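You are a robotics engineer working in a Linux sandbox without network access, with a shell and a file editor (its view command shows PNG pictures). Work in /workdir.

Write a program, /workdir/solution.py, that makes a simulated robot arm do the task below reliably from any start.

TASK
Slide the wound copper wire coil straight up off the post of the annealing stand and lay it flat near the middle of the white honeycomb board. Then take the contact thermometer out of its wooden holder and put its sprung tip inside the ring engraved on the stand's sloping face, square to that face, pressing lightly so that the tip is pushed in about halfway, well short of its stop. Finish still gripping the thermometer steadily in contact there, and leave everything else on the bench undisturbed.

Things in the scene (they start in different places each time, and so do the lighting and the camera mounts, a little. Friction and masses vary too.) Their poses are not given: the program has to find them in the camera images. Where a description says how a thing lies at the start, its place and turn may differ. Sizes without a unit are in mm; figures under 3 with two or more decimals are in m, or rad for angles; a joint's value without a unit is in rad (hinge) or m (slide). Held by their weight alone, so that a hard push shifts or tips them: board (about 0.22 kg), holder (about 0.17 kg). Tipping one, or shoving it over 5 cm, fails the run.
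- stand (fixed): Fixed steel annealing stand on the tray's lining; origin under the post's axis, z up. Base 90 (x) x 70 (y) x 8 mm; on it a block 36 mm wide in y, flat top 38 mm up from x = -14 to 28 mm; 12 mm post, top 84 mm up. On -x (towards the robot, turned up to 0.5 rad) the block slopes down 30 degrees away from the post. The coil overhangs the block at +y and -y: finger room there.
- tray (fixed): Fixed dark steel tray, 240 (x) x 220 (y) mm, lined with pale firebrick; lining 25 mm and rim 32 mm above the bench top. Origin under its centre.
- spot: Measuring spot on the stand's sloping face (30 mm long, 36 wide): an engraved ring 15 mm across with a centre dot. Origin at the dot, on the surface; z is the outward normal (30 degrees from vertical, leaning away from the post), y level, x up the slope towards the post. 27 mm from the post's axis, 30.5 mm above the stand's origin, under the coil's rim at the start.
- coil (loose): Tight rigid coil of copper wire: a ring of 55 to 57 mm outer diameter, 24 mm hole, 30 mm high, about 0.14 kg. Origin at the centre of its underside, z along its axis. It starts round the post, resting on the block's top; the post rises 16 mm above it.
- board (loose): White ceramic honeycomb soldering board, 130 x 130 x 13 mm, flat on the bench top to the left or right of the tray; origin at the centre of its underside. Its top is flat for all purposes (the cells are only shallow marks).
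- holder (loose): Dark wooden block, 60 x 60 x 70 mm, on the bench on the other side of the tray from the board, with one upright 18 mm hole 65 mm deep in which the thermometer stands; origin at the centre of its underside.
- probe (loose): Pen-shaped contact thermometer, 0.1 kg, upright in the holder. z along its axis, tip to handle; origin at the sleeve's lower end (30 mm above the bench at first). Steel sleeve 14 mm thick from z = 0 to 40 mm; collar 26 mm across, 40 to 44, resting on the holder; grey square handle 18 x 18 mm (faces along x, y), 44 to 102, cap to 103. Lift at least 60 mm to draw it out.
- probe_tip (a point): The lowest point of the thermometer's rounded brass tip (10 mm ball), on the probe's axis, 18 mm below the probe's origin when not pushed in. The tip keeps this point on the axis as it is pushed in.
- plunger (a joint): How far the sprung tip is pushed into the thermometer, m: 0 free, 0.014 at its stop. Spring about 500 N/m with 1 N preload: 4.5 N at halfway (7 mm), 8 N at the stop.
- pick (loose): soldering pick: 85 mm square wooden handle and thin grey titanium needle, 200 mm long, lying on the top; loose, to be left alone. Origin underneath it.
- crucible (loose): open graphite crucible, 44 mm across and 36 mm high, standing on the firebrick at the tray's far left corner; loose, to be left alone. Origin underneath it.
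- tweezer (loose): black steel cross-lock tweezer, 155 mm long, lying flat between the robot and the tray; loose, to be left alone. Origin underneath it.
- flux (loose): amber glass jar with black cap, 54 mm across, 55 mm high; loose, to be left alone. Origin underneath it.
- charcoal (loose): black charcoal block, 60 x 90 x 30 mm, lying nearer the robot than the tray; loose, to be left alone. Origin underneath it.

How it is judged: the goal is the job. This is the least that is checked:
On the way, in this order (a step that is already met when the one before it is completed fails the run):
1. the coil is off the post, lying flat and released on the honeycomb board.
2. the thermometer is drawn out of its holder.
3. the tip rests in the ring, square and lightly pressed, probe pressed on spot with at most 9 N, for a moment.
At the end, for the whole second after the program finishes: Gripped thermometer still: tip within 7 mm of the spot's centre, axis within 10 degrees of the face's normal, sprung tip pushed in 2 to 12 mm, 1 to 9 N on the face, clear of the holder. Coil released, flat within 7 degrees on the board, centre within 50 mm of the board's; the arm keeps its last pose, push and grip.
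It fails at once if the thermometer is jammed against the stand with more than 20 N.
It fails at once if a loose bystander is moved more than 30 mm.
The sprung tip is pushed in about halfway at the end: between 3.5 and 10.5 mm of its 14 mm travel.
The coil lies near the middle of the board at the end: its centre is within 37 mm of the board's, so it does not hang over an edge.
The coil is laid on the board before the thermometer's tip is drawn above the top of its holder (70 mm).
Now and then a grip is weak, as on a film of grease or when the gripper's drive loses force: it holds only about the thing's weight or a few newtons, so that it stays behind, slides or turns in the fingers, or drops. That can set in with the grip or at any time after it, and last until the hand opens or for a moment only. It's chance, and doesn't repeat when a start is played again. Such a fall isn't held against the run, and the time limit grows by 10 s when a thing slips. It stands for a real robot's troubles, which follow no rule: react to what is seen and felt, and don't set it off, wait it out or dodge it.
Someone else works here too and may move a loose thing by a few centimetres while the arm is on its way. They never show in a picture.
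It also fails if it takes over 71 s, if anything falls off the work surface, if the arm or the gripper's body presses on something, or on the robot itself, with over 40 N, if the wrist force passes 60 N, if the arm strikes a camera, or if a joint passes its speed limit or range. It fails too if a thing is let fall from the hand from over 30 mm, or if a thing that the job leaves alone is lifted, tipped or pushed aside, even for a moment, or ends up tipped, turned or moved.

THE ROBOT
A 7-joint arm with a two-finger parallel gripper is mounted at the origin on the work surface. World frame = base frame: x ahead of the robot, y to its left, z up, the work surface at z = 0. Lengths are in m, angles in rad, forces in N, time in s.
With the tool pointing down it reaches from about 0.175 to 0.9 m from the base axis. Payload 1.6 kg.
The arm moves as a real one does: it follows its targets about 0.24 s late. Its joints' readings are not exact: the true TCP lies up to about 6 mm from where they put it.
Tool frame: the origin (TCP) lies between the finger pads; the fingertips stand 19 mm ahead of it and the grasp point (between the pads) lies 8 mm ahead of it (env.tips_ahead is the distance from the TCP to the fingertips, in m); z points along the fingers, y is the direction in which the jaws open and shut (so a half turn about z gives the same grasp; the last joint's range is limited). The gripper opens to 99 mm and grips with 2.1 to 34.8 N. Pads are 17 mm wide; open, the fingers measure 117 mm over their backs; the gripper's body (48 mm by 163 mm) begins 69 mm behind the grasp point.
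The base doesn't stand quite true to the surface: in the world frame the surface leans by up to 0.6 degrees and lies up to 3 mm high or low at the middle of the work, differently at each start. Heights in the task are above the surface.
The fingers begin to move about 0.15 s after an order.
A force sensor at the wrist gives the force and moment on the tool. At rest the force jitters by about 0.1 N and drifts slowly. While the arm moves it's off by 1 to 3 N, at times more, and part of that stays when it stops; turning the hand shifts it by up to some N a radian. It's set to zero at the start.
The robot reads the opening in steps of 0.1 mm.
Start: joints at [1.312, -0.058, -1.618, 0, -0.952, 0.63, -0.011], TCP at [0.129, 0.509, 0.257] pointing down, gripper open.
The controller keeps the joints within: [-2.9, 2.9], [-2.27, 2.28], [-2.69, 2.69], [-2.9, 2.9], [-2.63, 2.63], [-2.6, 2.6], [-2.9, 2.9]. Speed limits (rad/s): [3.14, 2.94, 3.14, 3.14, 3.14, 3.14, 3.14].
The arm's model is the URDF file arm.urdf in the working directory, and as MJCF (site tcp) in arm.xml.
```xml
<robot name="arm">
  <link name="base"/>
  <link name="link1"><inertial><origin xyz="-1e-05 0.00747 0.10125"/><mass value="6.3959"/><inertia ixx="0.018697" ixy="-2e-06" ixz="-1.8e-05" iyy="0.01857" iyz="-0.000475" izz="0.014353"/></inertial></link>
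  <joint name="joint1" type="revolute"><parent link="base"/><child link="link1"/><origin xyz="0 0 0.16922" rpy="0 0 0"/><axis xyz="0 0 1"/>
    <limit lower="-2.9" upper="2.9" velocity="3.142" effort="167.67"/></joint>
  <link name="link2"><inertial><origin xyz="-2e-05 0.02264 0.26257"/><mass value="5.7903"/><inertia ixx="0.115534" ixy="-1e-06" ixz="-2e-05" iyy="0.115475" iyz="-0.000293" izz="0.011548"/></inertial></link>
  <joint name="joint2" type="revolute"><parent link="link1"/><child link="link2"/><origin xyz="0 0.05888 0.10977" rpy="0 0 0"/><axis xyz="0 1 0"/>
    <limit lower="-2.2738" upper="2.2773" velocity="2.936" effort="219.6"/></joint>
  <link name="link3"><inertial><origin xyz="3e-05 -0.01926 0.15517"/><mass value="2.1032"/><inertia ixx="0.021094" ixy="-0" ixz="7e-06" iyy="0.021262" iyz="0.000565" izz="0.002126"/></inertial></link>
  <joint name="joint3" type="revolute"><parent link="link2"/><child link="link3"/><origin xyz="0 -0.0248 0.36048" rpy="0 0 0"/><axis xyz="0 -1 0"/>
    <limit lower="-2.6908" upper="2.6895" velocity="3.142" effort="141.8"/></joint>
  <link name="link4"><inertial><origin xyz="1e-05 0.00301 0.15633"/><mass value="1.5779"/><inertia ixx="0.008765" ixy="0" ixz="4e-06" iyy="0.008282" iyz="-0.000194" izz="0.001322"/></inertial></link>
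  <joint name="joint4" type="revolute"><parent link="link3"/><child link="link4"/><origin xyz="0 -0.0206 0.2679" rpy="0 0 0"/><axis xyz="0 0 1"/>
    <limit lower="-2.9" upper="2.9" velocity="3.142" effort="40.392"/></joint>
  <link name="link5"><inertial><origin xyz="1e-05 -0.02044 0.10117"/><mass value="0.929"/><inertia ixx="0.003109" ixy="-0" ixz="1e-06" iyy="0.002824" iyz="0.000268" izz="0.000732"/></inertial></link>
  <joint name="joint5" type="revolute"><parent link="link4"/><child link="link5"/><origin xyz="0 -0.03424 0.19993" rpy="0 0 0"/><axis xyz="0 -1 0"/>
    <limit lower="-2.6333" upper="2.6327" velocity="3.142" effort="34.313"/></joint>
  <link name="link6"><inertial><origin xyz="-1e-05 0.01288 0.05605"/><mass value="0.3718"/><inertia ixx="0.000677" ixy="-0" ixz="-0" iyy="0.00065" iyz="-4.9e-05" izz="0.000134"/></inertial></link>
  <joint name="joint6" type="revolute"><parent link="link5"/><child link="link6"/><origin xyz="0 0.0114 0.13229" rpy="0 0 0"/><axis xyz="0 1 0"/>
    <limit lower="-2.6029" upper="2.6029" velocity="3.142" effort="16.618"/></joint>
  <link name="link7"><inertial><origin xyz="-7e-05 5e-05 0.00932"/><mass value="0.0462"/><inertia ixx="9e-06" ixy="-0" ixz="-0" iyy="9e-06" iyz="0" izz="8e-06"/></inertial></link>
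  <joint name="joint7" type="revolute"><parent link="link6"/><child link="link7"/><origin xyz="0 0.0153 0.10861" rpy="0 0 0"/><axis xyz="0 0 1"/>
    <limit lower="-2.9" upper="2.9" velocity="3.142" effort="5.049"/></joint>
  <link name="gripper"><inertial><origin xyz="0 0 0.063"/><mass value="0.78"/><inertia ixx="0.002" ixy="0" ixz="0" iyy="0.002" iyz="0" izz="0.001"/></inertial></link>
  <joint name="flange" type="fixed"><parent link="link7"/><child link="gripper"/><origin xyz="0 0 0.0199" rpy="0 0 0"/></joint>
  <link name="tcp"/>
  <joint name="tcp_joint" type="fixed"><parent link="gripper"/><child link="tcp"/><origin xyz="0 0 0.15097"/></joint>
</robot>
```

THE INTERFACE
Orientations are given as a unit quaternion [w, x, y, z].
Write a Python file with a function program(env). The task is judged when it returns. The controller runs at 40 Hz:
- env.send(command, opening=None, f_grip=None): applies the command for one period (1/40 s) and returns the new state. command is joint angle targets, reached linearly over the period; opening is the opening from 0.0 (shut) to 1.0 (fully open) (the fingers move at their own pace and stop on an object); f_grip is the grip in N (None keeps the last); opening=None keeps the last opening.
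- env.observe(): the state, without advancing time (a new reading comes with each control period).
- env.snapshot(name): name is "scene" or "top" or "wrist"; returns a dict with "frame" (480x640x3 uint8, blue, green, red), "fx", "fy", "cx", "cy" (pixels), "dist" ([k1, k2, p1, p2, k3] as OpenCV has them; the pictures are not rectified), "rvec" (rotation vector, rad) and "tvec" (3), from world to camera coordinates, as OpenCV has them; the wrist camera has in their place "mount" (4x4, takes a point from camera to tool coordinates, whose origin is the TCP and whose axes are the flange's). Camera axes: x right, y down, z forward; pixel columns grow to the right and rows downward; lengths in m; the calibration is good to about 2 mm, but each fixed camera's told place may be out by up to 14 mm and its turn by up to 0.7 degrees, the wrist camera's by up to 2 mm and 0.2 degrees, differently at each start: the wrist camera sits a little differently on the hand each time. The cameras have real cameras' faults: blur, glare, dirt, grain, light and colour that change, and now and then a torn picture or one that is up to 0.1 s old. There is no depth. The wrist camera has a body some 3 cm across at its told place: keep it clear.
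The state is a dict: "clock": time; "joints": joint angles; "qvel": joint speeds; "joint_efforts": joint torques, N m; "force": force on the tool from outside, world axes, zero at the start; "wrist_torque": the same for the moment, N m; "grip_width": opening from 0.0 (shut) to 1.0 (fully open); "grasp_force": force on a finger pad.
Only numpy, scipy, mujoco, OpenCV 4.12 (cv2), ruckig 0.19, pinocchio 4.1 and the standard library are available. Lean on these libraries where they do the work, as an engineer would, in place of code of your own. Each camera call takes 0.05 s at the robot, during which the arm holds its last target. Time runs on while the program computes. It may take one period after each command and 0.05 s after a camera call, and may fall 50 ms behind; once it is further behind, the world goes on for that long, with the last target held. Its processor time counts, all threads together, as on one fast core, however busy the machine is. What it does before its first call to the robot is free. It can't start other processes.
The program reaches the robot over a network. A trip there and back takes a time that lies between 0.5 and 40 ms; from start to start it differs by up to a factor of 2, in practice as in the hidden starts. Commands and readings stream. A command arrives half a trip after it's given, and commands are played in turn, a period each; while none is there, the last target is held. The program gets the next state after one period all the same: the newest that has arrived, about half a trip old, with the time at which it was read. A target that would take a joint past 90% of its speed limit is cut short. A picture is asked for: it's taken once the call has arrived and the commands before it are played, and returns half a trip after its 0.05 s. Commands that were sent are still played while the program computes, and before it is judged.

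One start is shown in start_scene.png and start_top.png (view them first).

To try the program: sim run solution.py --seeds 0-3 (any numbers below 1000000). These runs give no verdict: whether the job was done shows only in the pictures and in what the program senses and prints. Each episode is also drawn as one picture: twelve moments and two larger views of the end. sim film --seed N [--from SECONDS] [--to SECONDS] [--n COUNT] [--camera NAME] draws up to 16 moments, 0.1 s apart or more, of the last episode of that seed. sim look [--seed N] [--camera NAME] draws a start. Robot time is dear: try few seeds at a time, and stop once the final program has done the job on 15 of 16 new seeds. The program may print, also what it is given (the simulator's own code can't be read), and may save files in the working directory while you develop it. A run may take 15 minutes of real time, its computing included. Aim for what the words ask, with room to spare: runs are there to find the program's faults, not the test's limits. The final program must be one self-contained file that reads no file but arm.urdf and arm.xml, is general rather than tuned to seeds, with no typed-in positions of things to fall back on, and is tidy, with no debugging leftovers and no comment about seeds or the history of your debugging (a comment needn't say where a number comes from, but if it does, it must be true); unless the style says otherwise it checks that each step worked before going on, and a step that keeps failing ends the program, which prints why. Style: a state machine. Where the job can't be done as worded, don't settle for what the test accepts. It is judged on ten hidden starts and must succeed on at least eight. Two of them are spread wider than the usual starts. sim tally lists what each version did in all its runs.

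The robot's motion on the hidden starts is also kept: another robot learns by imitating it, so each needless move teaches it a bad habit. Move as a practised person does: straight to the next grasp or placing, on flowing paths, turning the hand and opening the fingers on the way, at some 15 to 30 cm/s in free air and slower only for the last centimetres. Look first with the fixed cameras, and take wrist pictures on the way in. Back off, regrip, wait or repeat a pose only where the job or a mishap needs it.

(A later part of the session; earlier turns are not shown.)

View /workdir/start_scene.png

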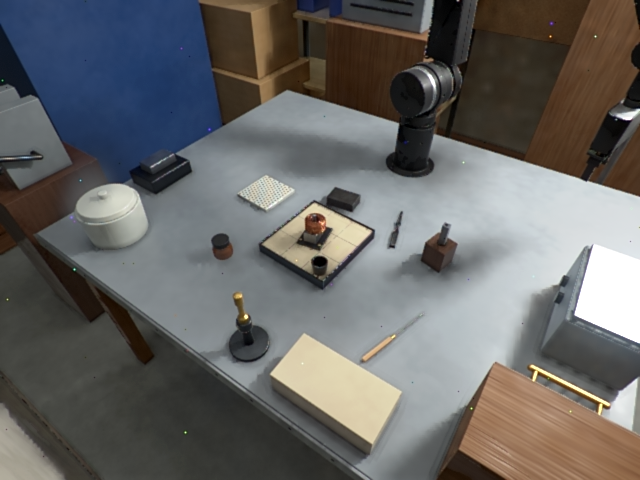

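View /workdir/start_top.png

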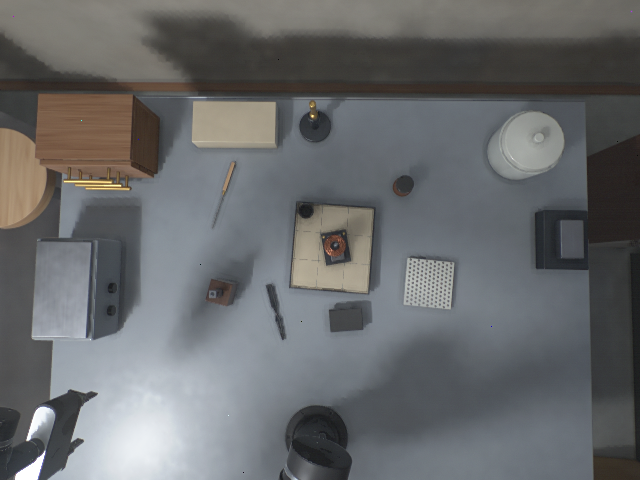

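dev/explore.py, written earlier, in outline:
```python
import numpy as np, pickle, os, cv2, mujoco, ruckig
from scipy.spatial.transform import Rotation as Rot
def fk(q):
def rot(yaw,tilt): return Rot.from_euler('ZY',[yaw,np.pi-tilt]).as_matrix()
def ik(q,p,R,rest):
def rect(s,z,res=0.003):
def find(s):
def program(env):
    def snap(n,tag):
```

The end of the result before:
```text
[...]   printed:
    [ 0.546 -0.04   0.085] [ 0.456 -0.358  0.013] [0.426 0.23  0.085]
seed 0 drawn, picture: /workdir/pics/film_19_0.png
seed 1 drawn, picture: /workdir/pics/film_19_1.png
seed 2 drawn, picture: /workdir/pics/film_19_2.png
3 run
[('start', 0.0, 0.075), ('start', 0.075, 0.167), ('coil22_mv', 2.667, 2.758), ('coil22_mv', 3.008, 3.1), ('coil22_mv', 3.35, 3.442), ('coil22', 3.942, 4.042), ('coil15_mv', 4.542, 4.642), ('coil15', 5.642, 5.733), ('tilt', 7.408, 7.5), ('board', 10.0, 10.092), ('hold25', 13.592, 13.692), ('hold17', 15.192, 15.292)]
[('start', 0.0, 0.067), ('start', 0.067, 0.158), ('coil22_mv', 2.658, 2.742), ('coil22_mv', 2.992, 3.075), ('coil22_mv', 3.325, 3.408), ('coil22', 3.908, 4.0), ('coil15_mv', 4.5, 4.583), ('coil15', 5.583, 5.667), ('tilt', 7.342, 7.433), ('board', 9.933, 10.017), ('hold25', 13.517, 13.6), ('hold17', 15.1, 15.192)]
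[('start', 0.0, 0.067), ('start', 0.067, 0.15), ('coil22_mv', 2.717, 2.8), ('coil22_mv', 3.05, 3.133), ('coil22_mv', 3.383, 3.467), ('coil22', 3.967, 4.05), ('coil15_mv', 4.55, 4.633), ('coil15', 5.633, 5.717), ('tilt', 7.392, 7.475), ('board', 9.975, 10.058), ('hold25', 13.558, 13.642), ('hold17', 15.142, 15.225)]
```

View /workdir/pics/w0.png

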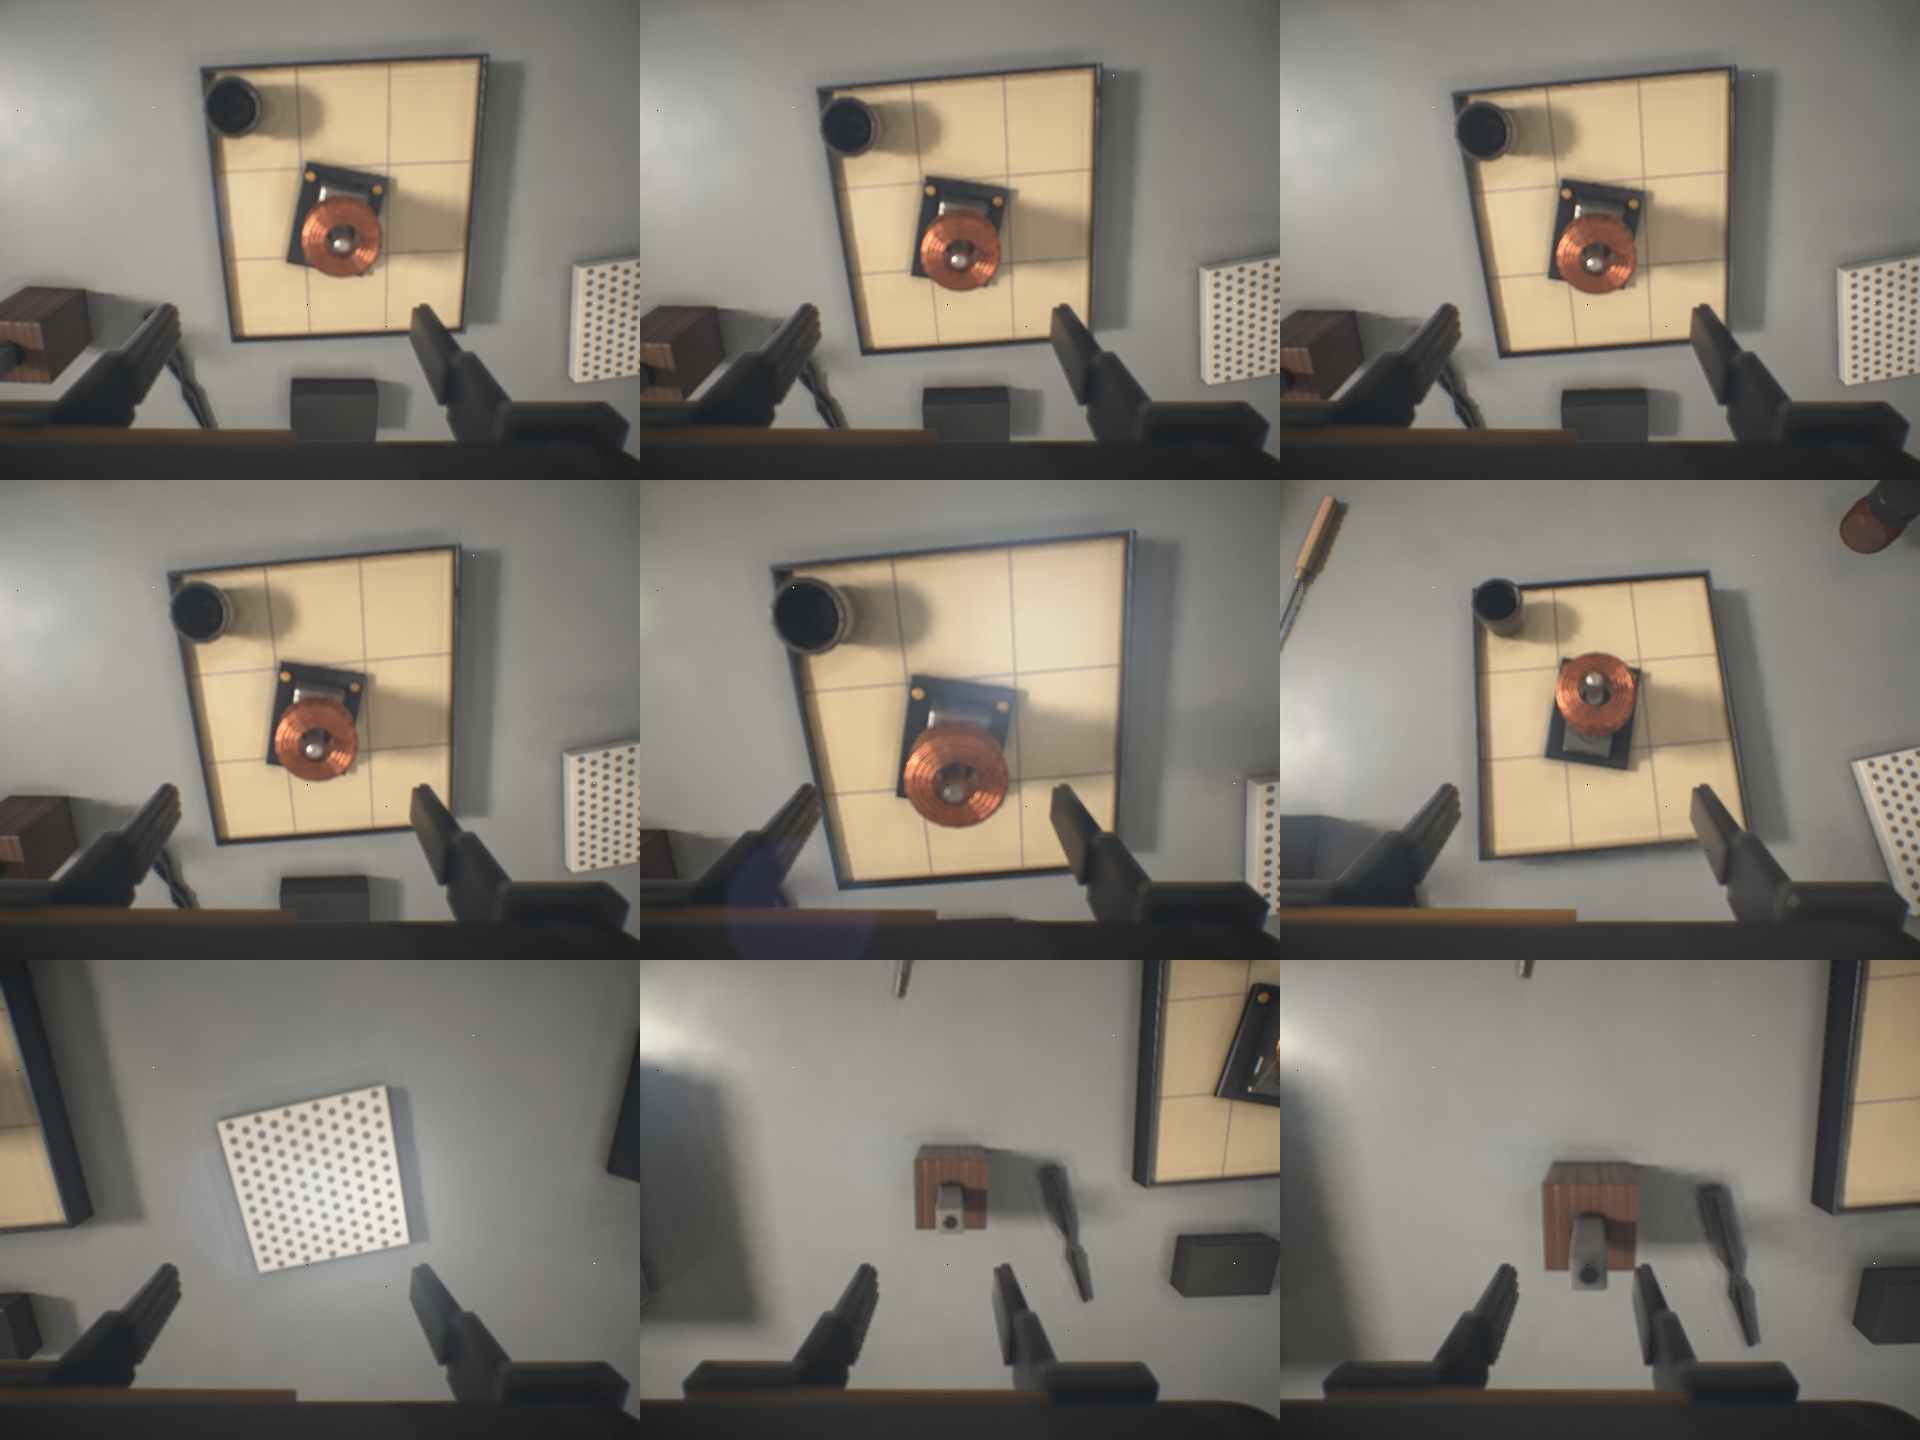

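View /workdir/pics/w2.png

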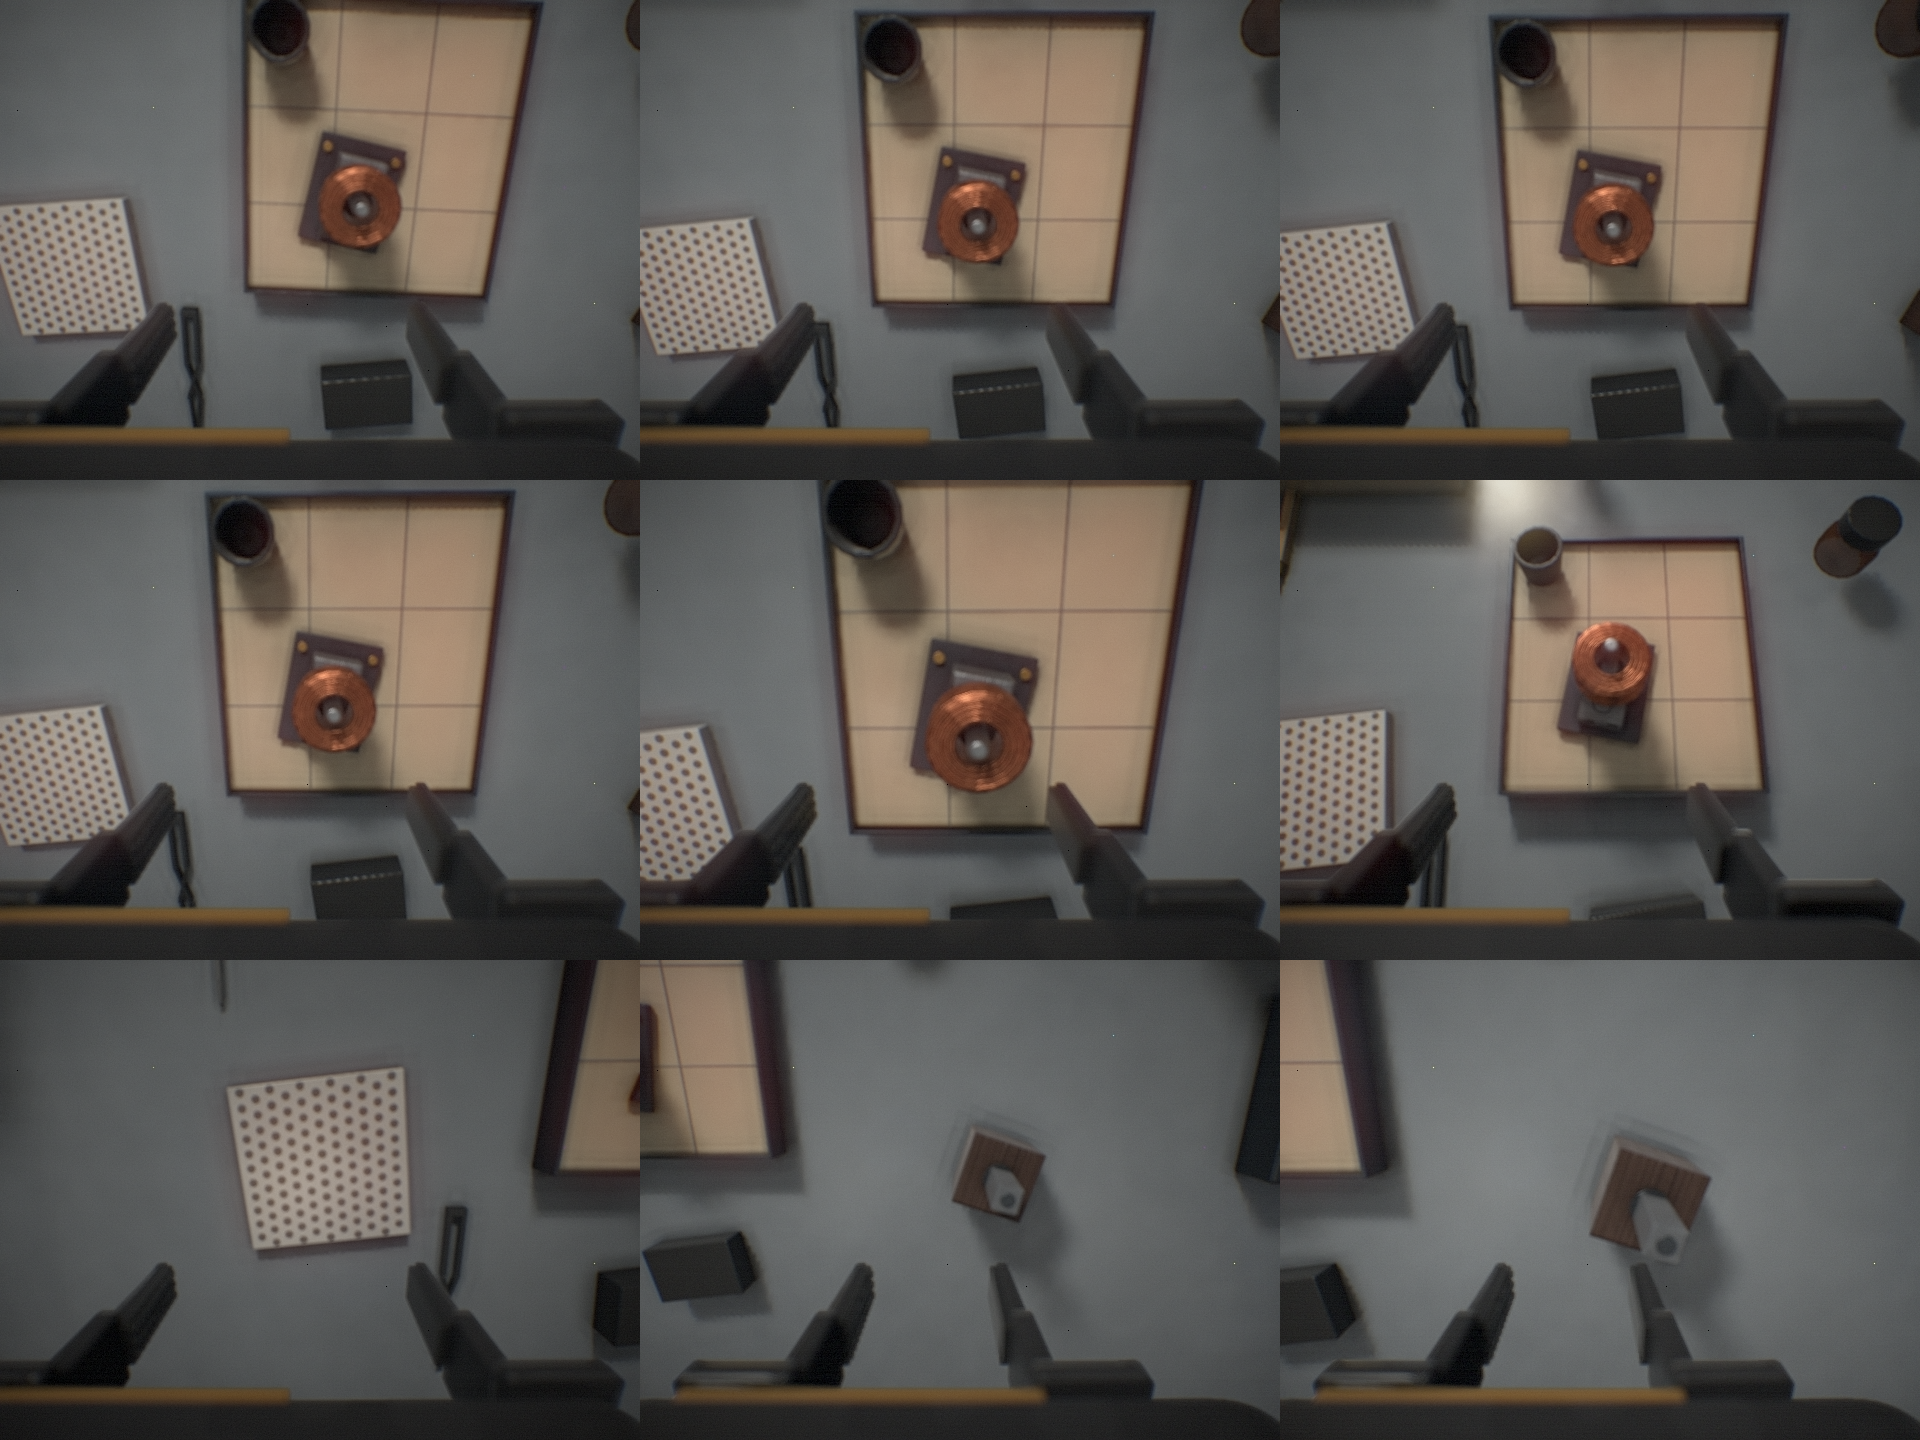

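```bash
cd /workdir; cat > dev/v2.py <<'E'
import pickle,cv2,numpy as np,sys
sys.path.insert(0,'dev');from explore import fk
rows=[]
for k in range(3):
    log,pics=pickle.load(open(f'data/ex{k}.pkl','rb'))
    P={p[0]:p[2]['frame'] for p in pics if p[1]=='wrist'}
    c=lambda n,x,y:cv2.resize(P[n][y:y+200,x:x+200],None,fx=3,fy=3,interpolation=cv2.INTER_CUBIC)
    rows.append(np.hstack([c('coil15',220,150),c('tilt',220,120),c('hold17',220,150)]))
cv2.imwrite('pics/z.png',np.vstack(rows))
np.set_printoptions(precision=4,suppress=True,linewidth=200)
for x,q,s in log[90:200:2]+log[-270:-170:4]:
    print(round(s['clock'],3),x[:3],(fk(s['joints'])[0]-x[:3])*1000,s['force'].round(2),round(s['grip_width'],3))
print([l[1].round(2) for l in log[::60]])
E
python dev/v2.py; python -c "import matplotlib"
```

View /workdir/pics/z.png

View /workdir/pics/film_19_0.png

```text
2.492 [0.5281 0.0392 0.2235] [-50.9003  61.5695   4.9968] [-4.12  0.03 -0.02] 1.0
2.542 [0.5352 0.0309 0.2229] [-47.746   57.4427   4.5634] [-5.01 -0.03  0.11] 1.0
2.592 [0.5415 0.0235 0.2224] [-44.433   53.1685   4.2174] [-4.67  0.43  0.06] 1.0
2.642 [0.5472 0.0168 0.2219] [-40.9731  48.772    3.7964] [-4.31 -0.19  0.58] 1.0
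2.692 [0.5521 0.011  0.2215] [-37.4957  44.2809   3.4016] [-5.08 -0.94  0.51] 1.0
2.825 [0.5564 0.006  0.2211] [-22.3946  25.6952   1.8373] [-5.26 -0.65  0.51] 1.0
2.875 [0.56   0.0018 0.2208] [-20.181   22.8616   1.46  ] [-5.3   0.03 -0.17] 1.0
2.925 [ 0.5629 -0.0017  0.2206] [-18.6252  21.0021   1.0814] [-5.76 -0.44  0.27] 1.0
2.975 [ 0.5653 -0.0044  0.2204] [-17.3606  19.5121   0.9315] [-6.41 -0.1  -0.37] 1.0
3.025 [ 0.5671 -0.0065  0.2202] [-15.8887  17.8171   1.0745] [-5.5  -0.6   0.06] 1.0
3.158 [ 0.5683 -0.0081  0.2201] [-8.6257 10.3086  1.3318] [-5.24 -0.37  0.01] 1.0
3.208 [ 0.5692 -0.0091  0.2201] [-7.0019  8.5786  1.1795] [-4.94 -0.22 -0.97] 1.0
3.258 [ 0.5697 -0.0096  0.22  ] [-5.7349  7.0455  0.8291] [-5.26  0.21 -0.17] 1.0
3.308 [ 0.5699 -0.0099  0.22  ] [-4.685   5.6725  0.4301] [-5.93  0.48 -0.3 ] 1.0
3.358 [ 0.57 -0.01  0.22] [-3.697   4.408   0.2811] [-6.48  0.24 -0.22] 1.0
3.492 [ 0.57 -0.01  0.22] [-1.3317  1.9324  0.3488] [-5.72 -0.01 -0.19] 1.0
3.542 [ 0.57 -0.01  0.22] [-0.8886  1.34    0.3562] [-6.07  0.18 -0.44] 1.0
3.592 [ 0.57 -0.01  0.22] [-0.6132  1.0231  0.3396] [-5.76  0.36 -0.34] 1.0
3.642 [ 0.57 -0.01  0.22] [-0.4208  0.7431  0.2675] [-5.48  0.33 -0.27] 1.0
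3.692 [ 0.57 -0.01  0.22] [-0.3131  0.5095  0.2718] [-5.89  0.09 -0.1 ] 1.0
3.742 [ 0.57 -0.01  0.22] [-0.2536  0.3988  0.2009] [-5.74  0.39  0.01] 1.0
3.792 [ 0.57 -0.01  0.22] [-0.1597  0.3     0.2027] [-5.75  0.49 -0.17] 1.0
3.842 [ 0.57 -0.01  0.22] [-0.1584  0.2635  0.188 ] [-5.86  0.21  0.02] 1.0
3.892 [ 0.57 -0.01  0.22] [-0.088   0.1988  0.1858] [-5.73  0.21 -0.08] 1.0
3.942 [ 0.57 -0.01  0.22] [-0.0453  0.146   0.1539] [-5.83  0.33 -0.2 ] 1.0
4.075 [ 0.57 -0.01  0.22] [-0.0469  0.0861  0.0487] [-5.84  0.3  -0.29] 1.0
4.125 [ 0.57   -0.01    0.2197] [-0.011   0.062   0.3148] [-6.07  0.22 -0.22] 1.0
4.175 [ 0.57   -0.01    0.2189] [-0.0259  0.0484  1.1755] [-5.83  0.29 -0.1 ] 1.0
4.225 [ 0.57   -0.01    0.2172] [-0.0134  0.0494  2.8272] [-5.84  0.36 -0.22] 1.0
4.275 [ 0.57   -0.01    0.2145] [0.0141 0.0706 5.4349] [-5.92  0.37 -0.18] 1.0
4.325 [ 0.57   -0.01    0.2108] [0.1347 0.0064 8.9737] [-5.98  0.28 -0.11] 1.0
4.375 [ 0.57   -0.01    0.2062] [ 0.3589  0.0387 13.1995] [-5.77  0.38  0.35] 1.0
4.425 [ 0.57   -0.01    0.2007] [ 0.707   0.0322 17.7209] [-5.8  -0.2   0.61] 1.0
4.475 [ 0.57   -0.01    0.1947] [ 0.7343  0.0127 22.0349] [-5.76  0.16  0.6 ] 1.0
4.525 [ 0.57   -0.01    0.1883] [ 0.3925  0.0268 25.5883] [-5.08  0.44  0.58] 1.0
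4.658 [ 0.57   -0.01    0.1817] [ 0.1155  0.0648 20.4831] [-5.19 -0.27 -0.02] 1.0
4.708 [ 0.57   -0.01    0.1753] [-0.2132  0.0592 21.7625] [-5.29 -0.88 -0.28] 1.0
4.758 [ 0.57   -0.01    0.1693] [-0.638   0.0562 23.3339] [-5.57 -0.28 -0.09] 1.0
4.808 [ 0.57   -0.01    0.1638] [-0.5477  0.0539 24.9609] [-5.95  0.19  0.33] 1.0
4.858 [ 0.57   -0.01    0.1592] [-0.0994  0.0366 25.8178] [-5.67  0.47  0.42] 1.0
4.908 [ 0.57   -0.01    0.1555] [ 0.2335 -0.0258 25.268 ] [-5.95  0.08  0.14] 1.0
4.958 [ 0.57   -0.01    0.1528] [ 0.2805  0.0035 23.2052] [-6.52 -0.45  0.17] 1.0
5.008 [ 0.57   -0.01    0.1511] [ 0.1519  0.0227 19.9388] [-6.26  0.18  0.33] 1.0
5.058 [ 0.57   -0.01    0.1503] [-0.078  -0.0289 15.9188] [-6.42  0.26  0.2 ] 1.0
5.108 [ 0.57 -0.01  0.15] [-0.3021  0.0345 11.8153] [-5.65  0.12 -0.01] 1.0
5.158 [ 0.57 -0.01  0.15] [-0.4196  0.0362  8.2438] [-5.85 -0.37 -0.12] 1.0
5.208 [ 0.57 -0.01  0.15] [-0.4547  0.0218  5.5384] [-5.69  0.16 -0.15] 1.0
5.258 [ 0.57 -0.01  0.15] [-0.3791  0.0271  3.6657] [-5.99  0.55 -0.45] 1.0
5.308 [ 0.57 -0.01  0.15] [-0.1752 -0.0088  2.5241] [-6.07  0.21  0.01] 1.0
5.358 [ 0.57 -0.01  0.15] [-0.0522  0.0308  1.8505] [-5.88  0.13  0.06] 1.0
5.408 [ 0.57 -0.01  0.15] [ 0.0922 -0.0059  1.4653] [-5.96 -0.08 -0.06] 1.0
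5.458 [ 0.57 -0.01  0.15] [0.1726 0.0017 1.2281] [-5.82  0.1   0.04] 1.0
5.508 [ 0.57 -0.01  0.15] [0.2184 0.0034 1.0249] [-5.79  0.09  0.16] 1.0
5.558 [ 0.57 -0.01  0.15] [ 0.279  -0.0148  0.8984] [-5.59  0.07  0.23] 1.0
5.608 [ 0.57 -0.01  0.15] [ 0.3021 -0.005   0.7456] [-5.95  0.16  0.23] 1.0
8.25 [0.4712 0.0655 0.1941] [ -0.864  -45.2456   3.5765] [-7.9  -0.16 -1.81] 1.0
8.35 [0.4715 0.0879 0.1923] [ -0.8834 -52.3849   4.2237] [-7.64 -0.04 -1.57] 1.0
8.45 [0.4719 0.1115 0.1905] [ -0.8037 -57.7431   4.8267] [-6.27 -0.   -1.68] 1.0
8.55 [0.4723 0.1354 0.1886] [ -0.7274 -61.0414   5.1348] [-7.22  0.58 -1.23] 1.0
8.65 [0.4726 0.1585 0.1868] [ -0.6102 -61.9327   5.2484] [-7.26  0.23 -1.13] 1.0
8.75 [0.473  0.18   0.1851] [ -0.1801 -60.6912   5.1979] [-6.14 -0.15 -0.82] 1.0
8.85 [0.4733 0.1991 0.1836] [  0.3635 -56.9385   4.9647] [-6.17 -0.62 -0.57] 1.0
8.95 [0.4735 0.2151 0.1823] [  0.4629 -50.9436   4.2477] [-6.81  0.26 -0.98] 1.0
9.05 [0.4737 0.2277 0.1814] [  0.5234 -43.2831   3.3395] [-5.44  0.13 -0.84] 1.0
9.15 [0.4739 0.2366 0.1807] [  0.5861 -34.4887   2.2669] [-5.94  0.48  0.32] 1.0
9.25 [0.474  0.242  0.1802] [  0.6382 -25.2062   1.246 ] [-5.34  0.61  0.21] 1.0
9.35 [0.474  0.2444 0.18  ] [  0.6273 -16.4003   0.2951] [-6.13 -0.18 -0.  ] 1.0
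9.45 [0.474 0.245 0.18 ] [ 0.3594 -9.2018 -0.3264] [-6.13  0.59 -0.06] 1.0
9.55 [0.474 0.245 0.18 ] [ 0.178  -4.6673 -0.2361] [-5.62  0.63  0.14] 1.0
9.65 [0.474 0.245 0.18 ] [-0.1213 -2.4452  0.1852] [-5.76 -0.06  0.05] 1.0
9.75 [0.474 0.245 0.18 ] [-0.0634 -1.3039  0.4966] [-5.78  0.11  0.42] 1.0
9.85 [0.474 0.245 0.18 ] [-0.0563 -0.7601  0.578 ] [-6.08  0.12  0.23] 1.0
9.95 [0.474 0.245 0.18 ] [-0.0003 -0.4037  0.4535] [-6.09  0.09 -0.02] 1.0
10.133 [0.474  0.2449 0.18  ] [-0.0088 -0.0721  0.1637] [-6.07  0.05  0.14] 1.0
10.233 [0.474  0.244  0.1801] [-0.0077  0.9269 -0.0515] [-5.91 -0.02  0.23] 1.0
10.333 [0.474  0.2412 0.1805] [-0.0762  3.6305 -0.4646] [-5.8   0.09 -0.1 ] 0.852
10.433 [0.474  0.2359 0.1811] [-0.2263  8.6374 -1.0989] [-5.77  0.23  0.53] 0.599
10.533 [0.4739 0.2276 0.1822] [-0.0663 15.0856 -2.0269] [-5.66  0.13 -0.3 ] 0.512
10.633 [0.4738 0.2158 0.1836] [ 0.3046 22.6937 -2.7442] [-5.58  0.37 -0.47] 0.501
10.733 [0.4738 0.2005 0.1855] [ 0.3211 31.0081 -3.8393] [-6.04  0.33 -0.16] 0.5
[array([ 1.31, -0.06, -1.62, -0.  , -0.95,  0.63, -0.01]), array([ 0.58, -0.31, -1.87, -0.  , -1.  ,  0.58, -0.06]), array([-0.03,  0.07, -1.57,  0.  , -0.87,  0.63, -0.03]), array([-0.03,  0.13, -1.64, -0.  , -0.85,  0.52, -0.03]), array([-0.06, -0.64, -2.26,  0.03, -0.84,  0.17, -0.07]), array([ 0.21, -0.48, -2.14, -0.08, -0.74,  0.41,  0.23]), array([ 0.47, -0.01, -1.73, -0.  , -0.81,  0.6 ,  0.47]), array([ 0.02, -0.18, -1.83,  0.  , -0.92,  0.57,  0.02]), array([-0.6 ,  0.05, -1.53,  0.  , -0.89,  0.67, -0.6 ]), array([-0.61,  0.1 , -1.61,  0.  , -0.87,  0.55, -0.61])]
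Traceback (most recent call last):
  File "<string>", line 1, in <module>
    import matplotlib
ModuleNotFoundError: No module named 'matplotlib'
```

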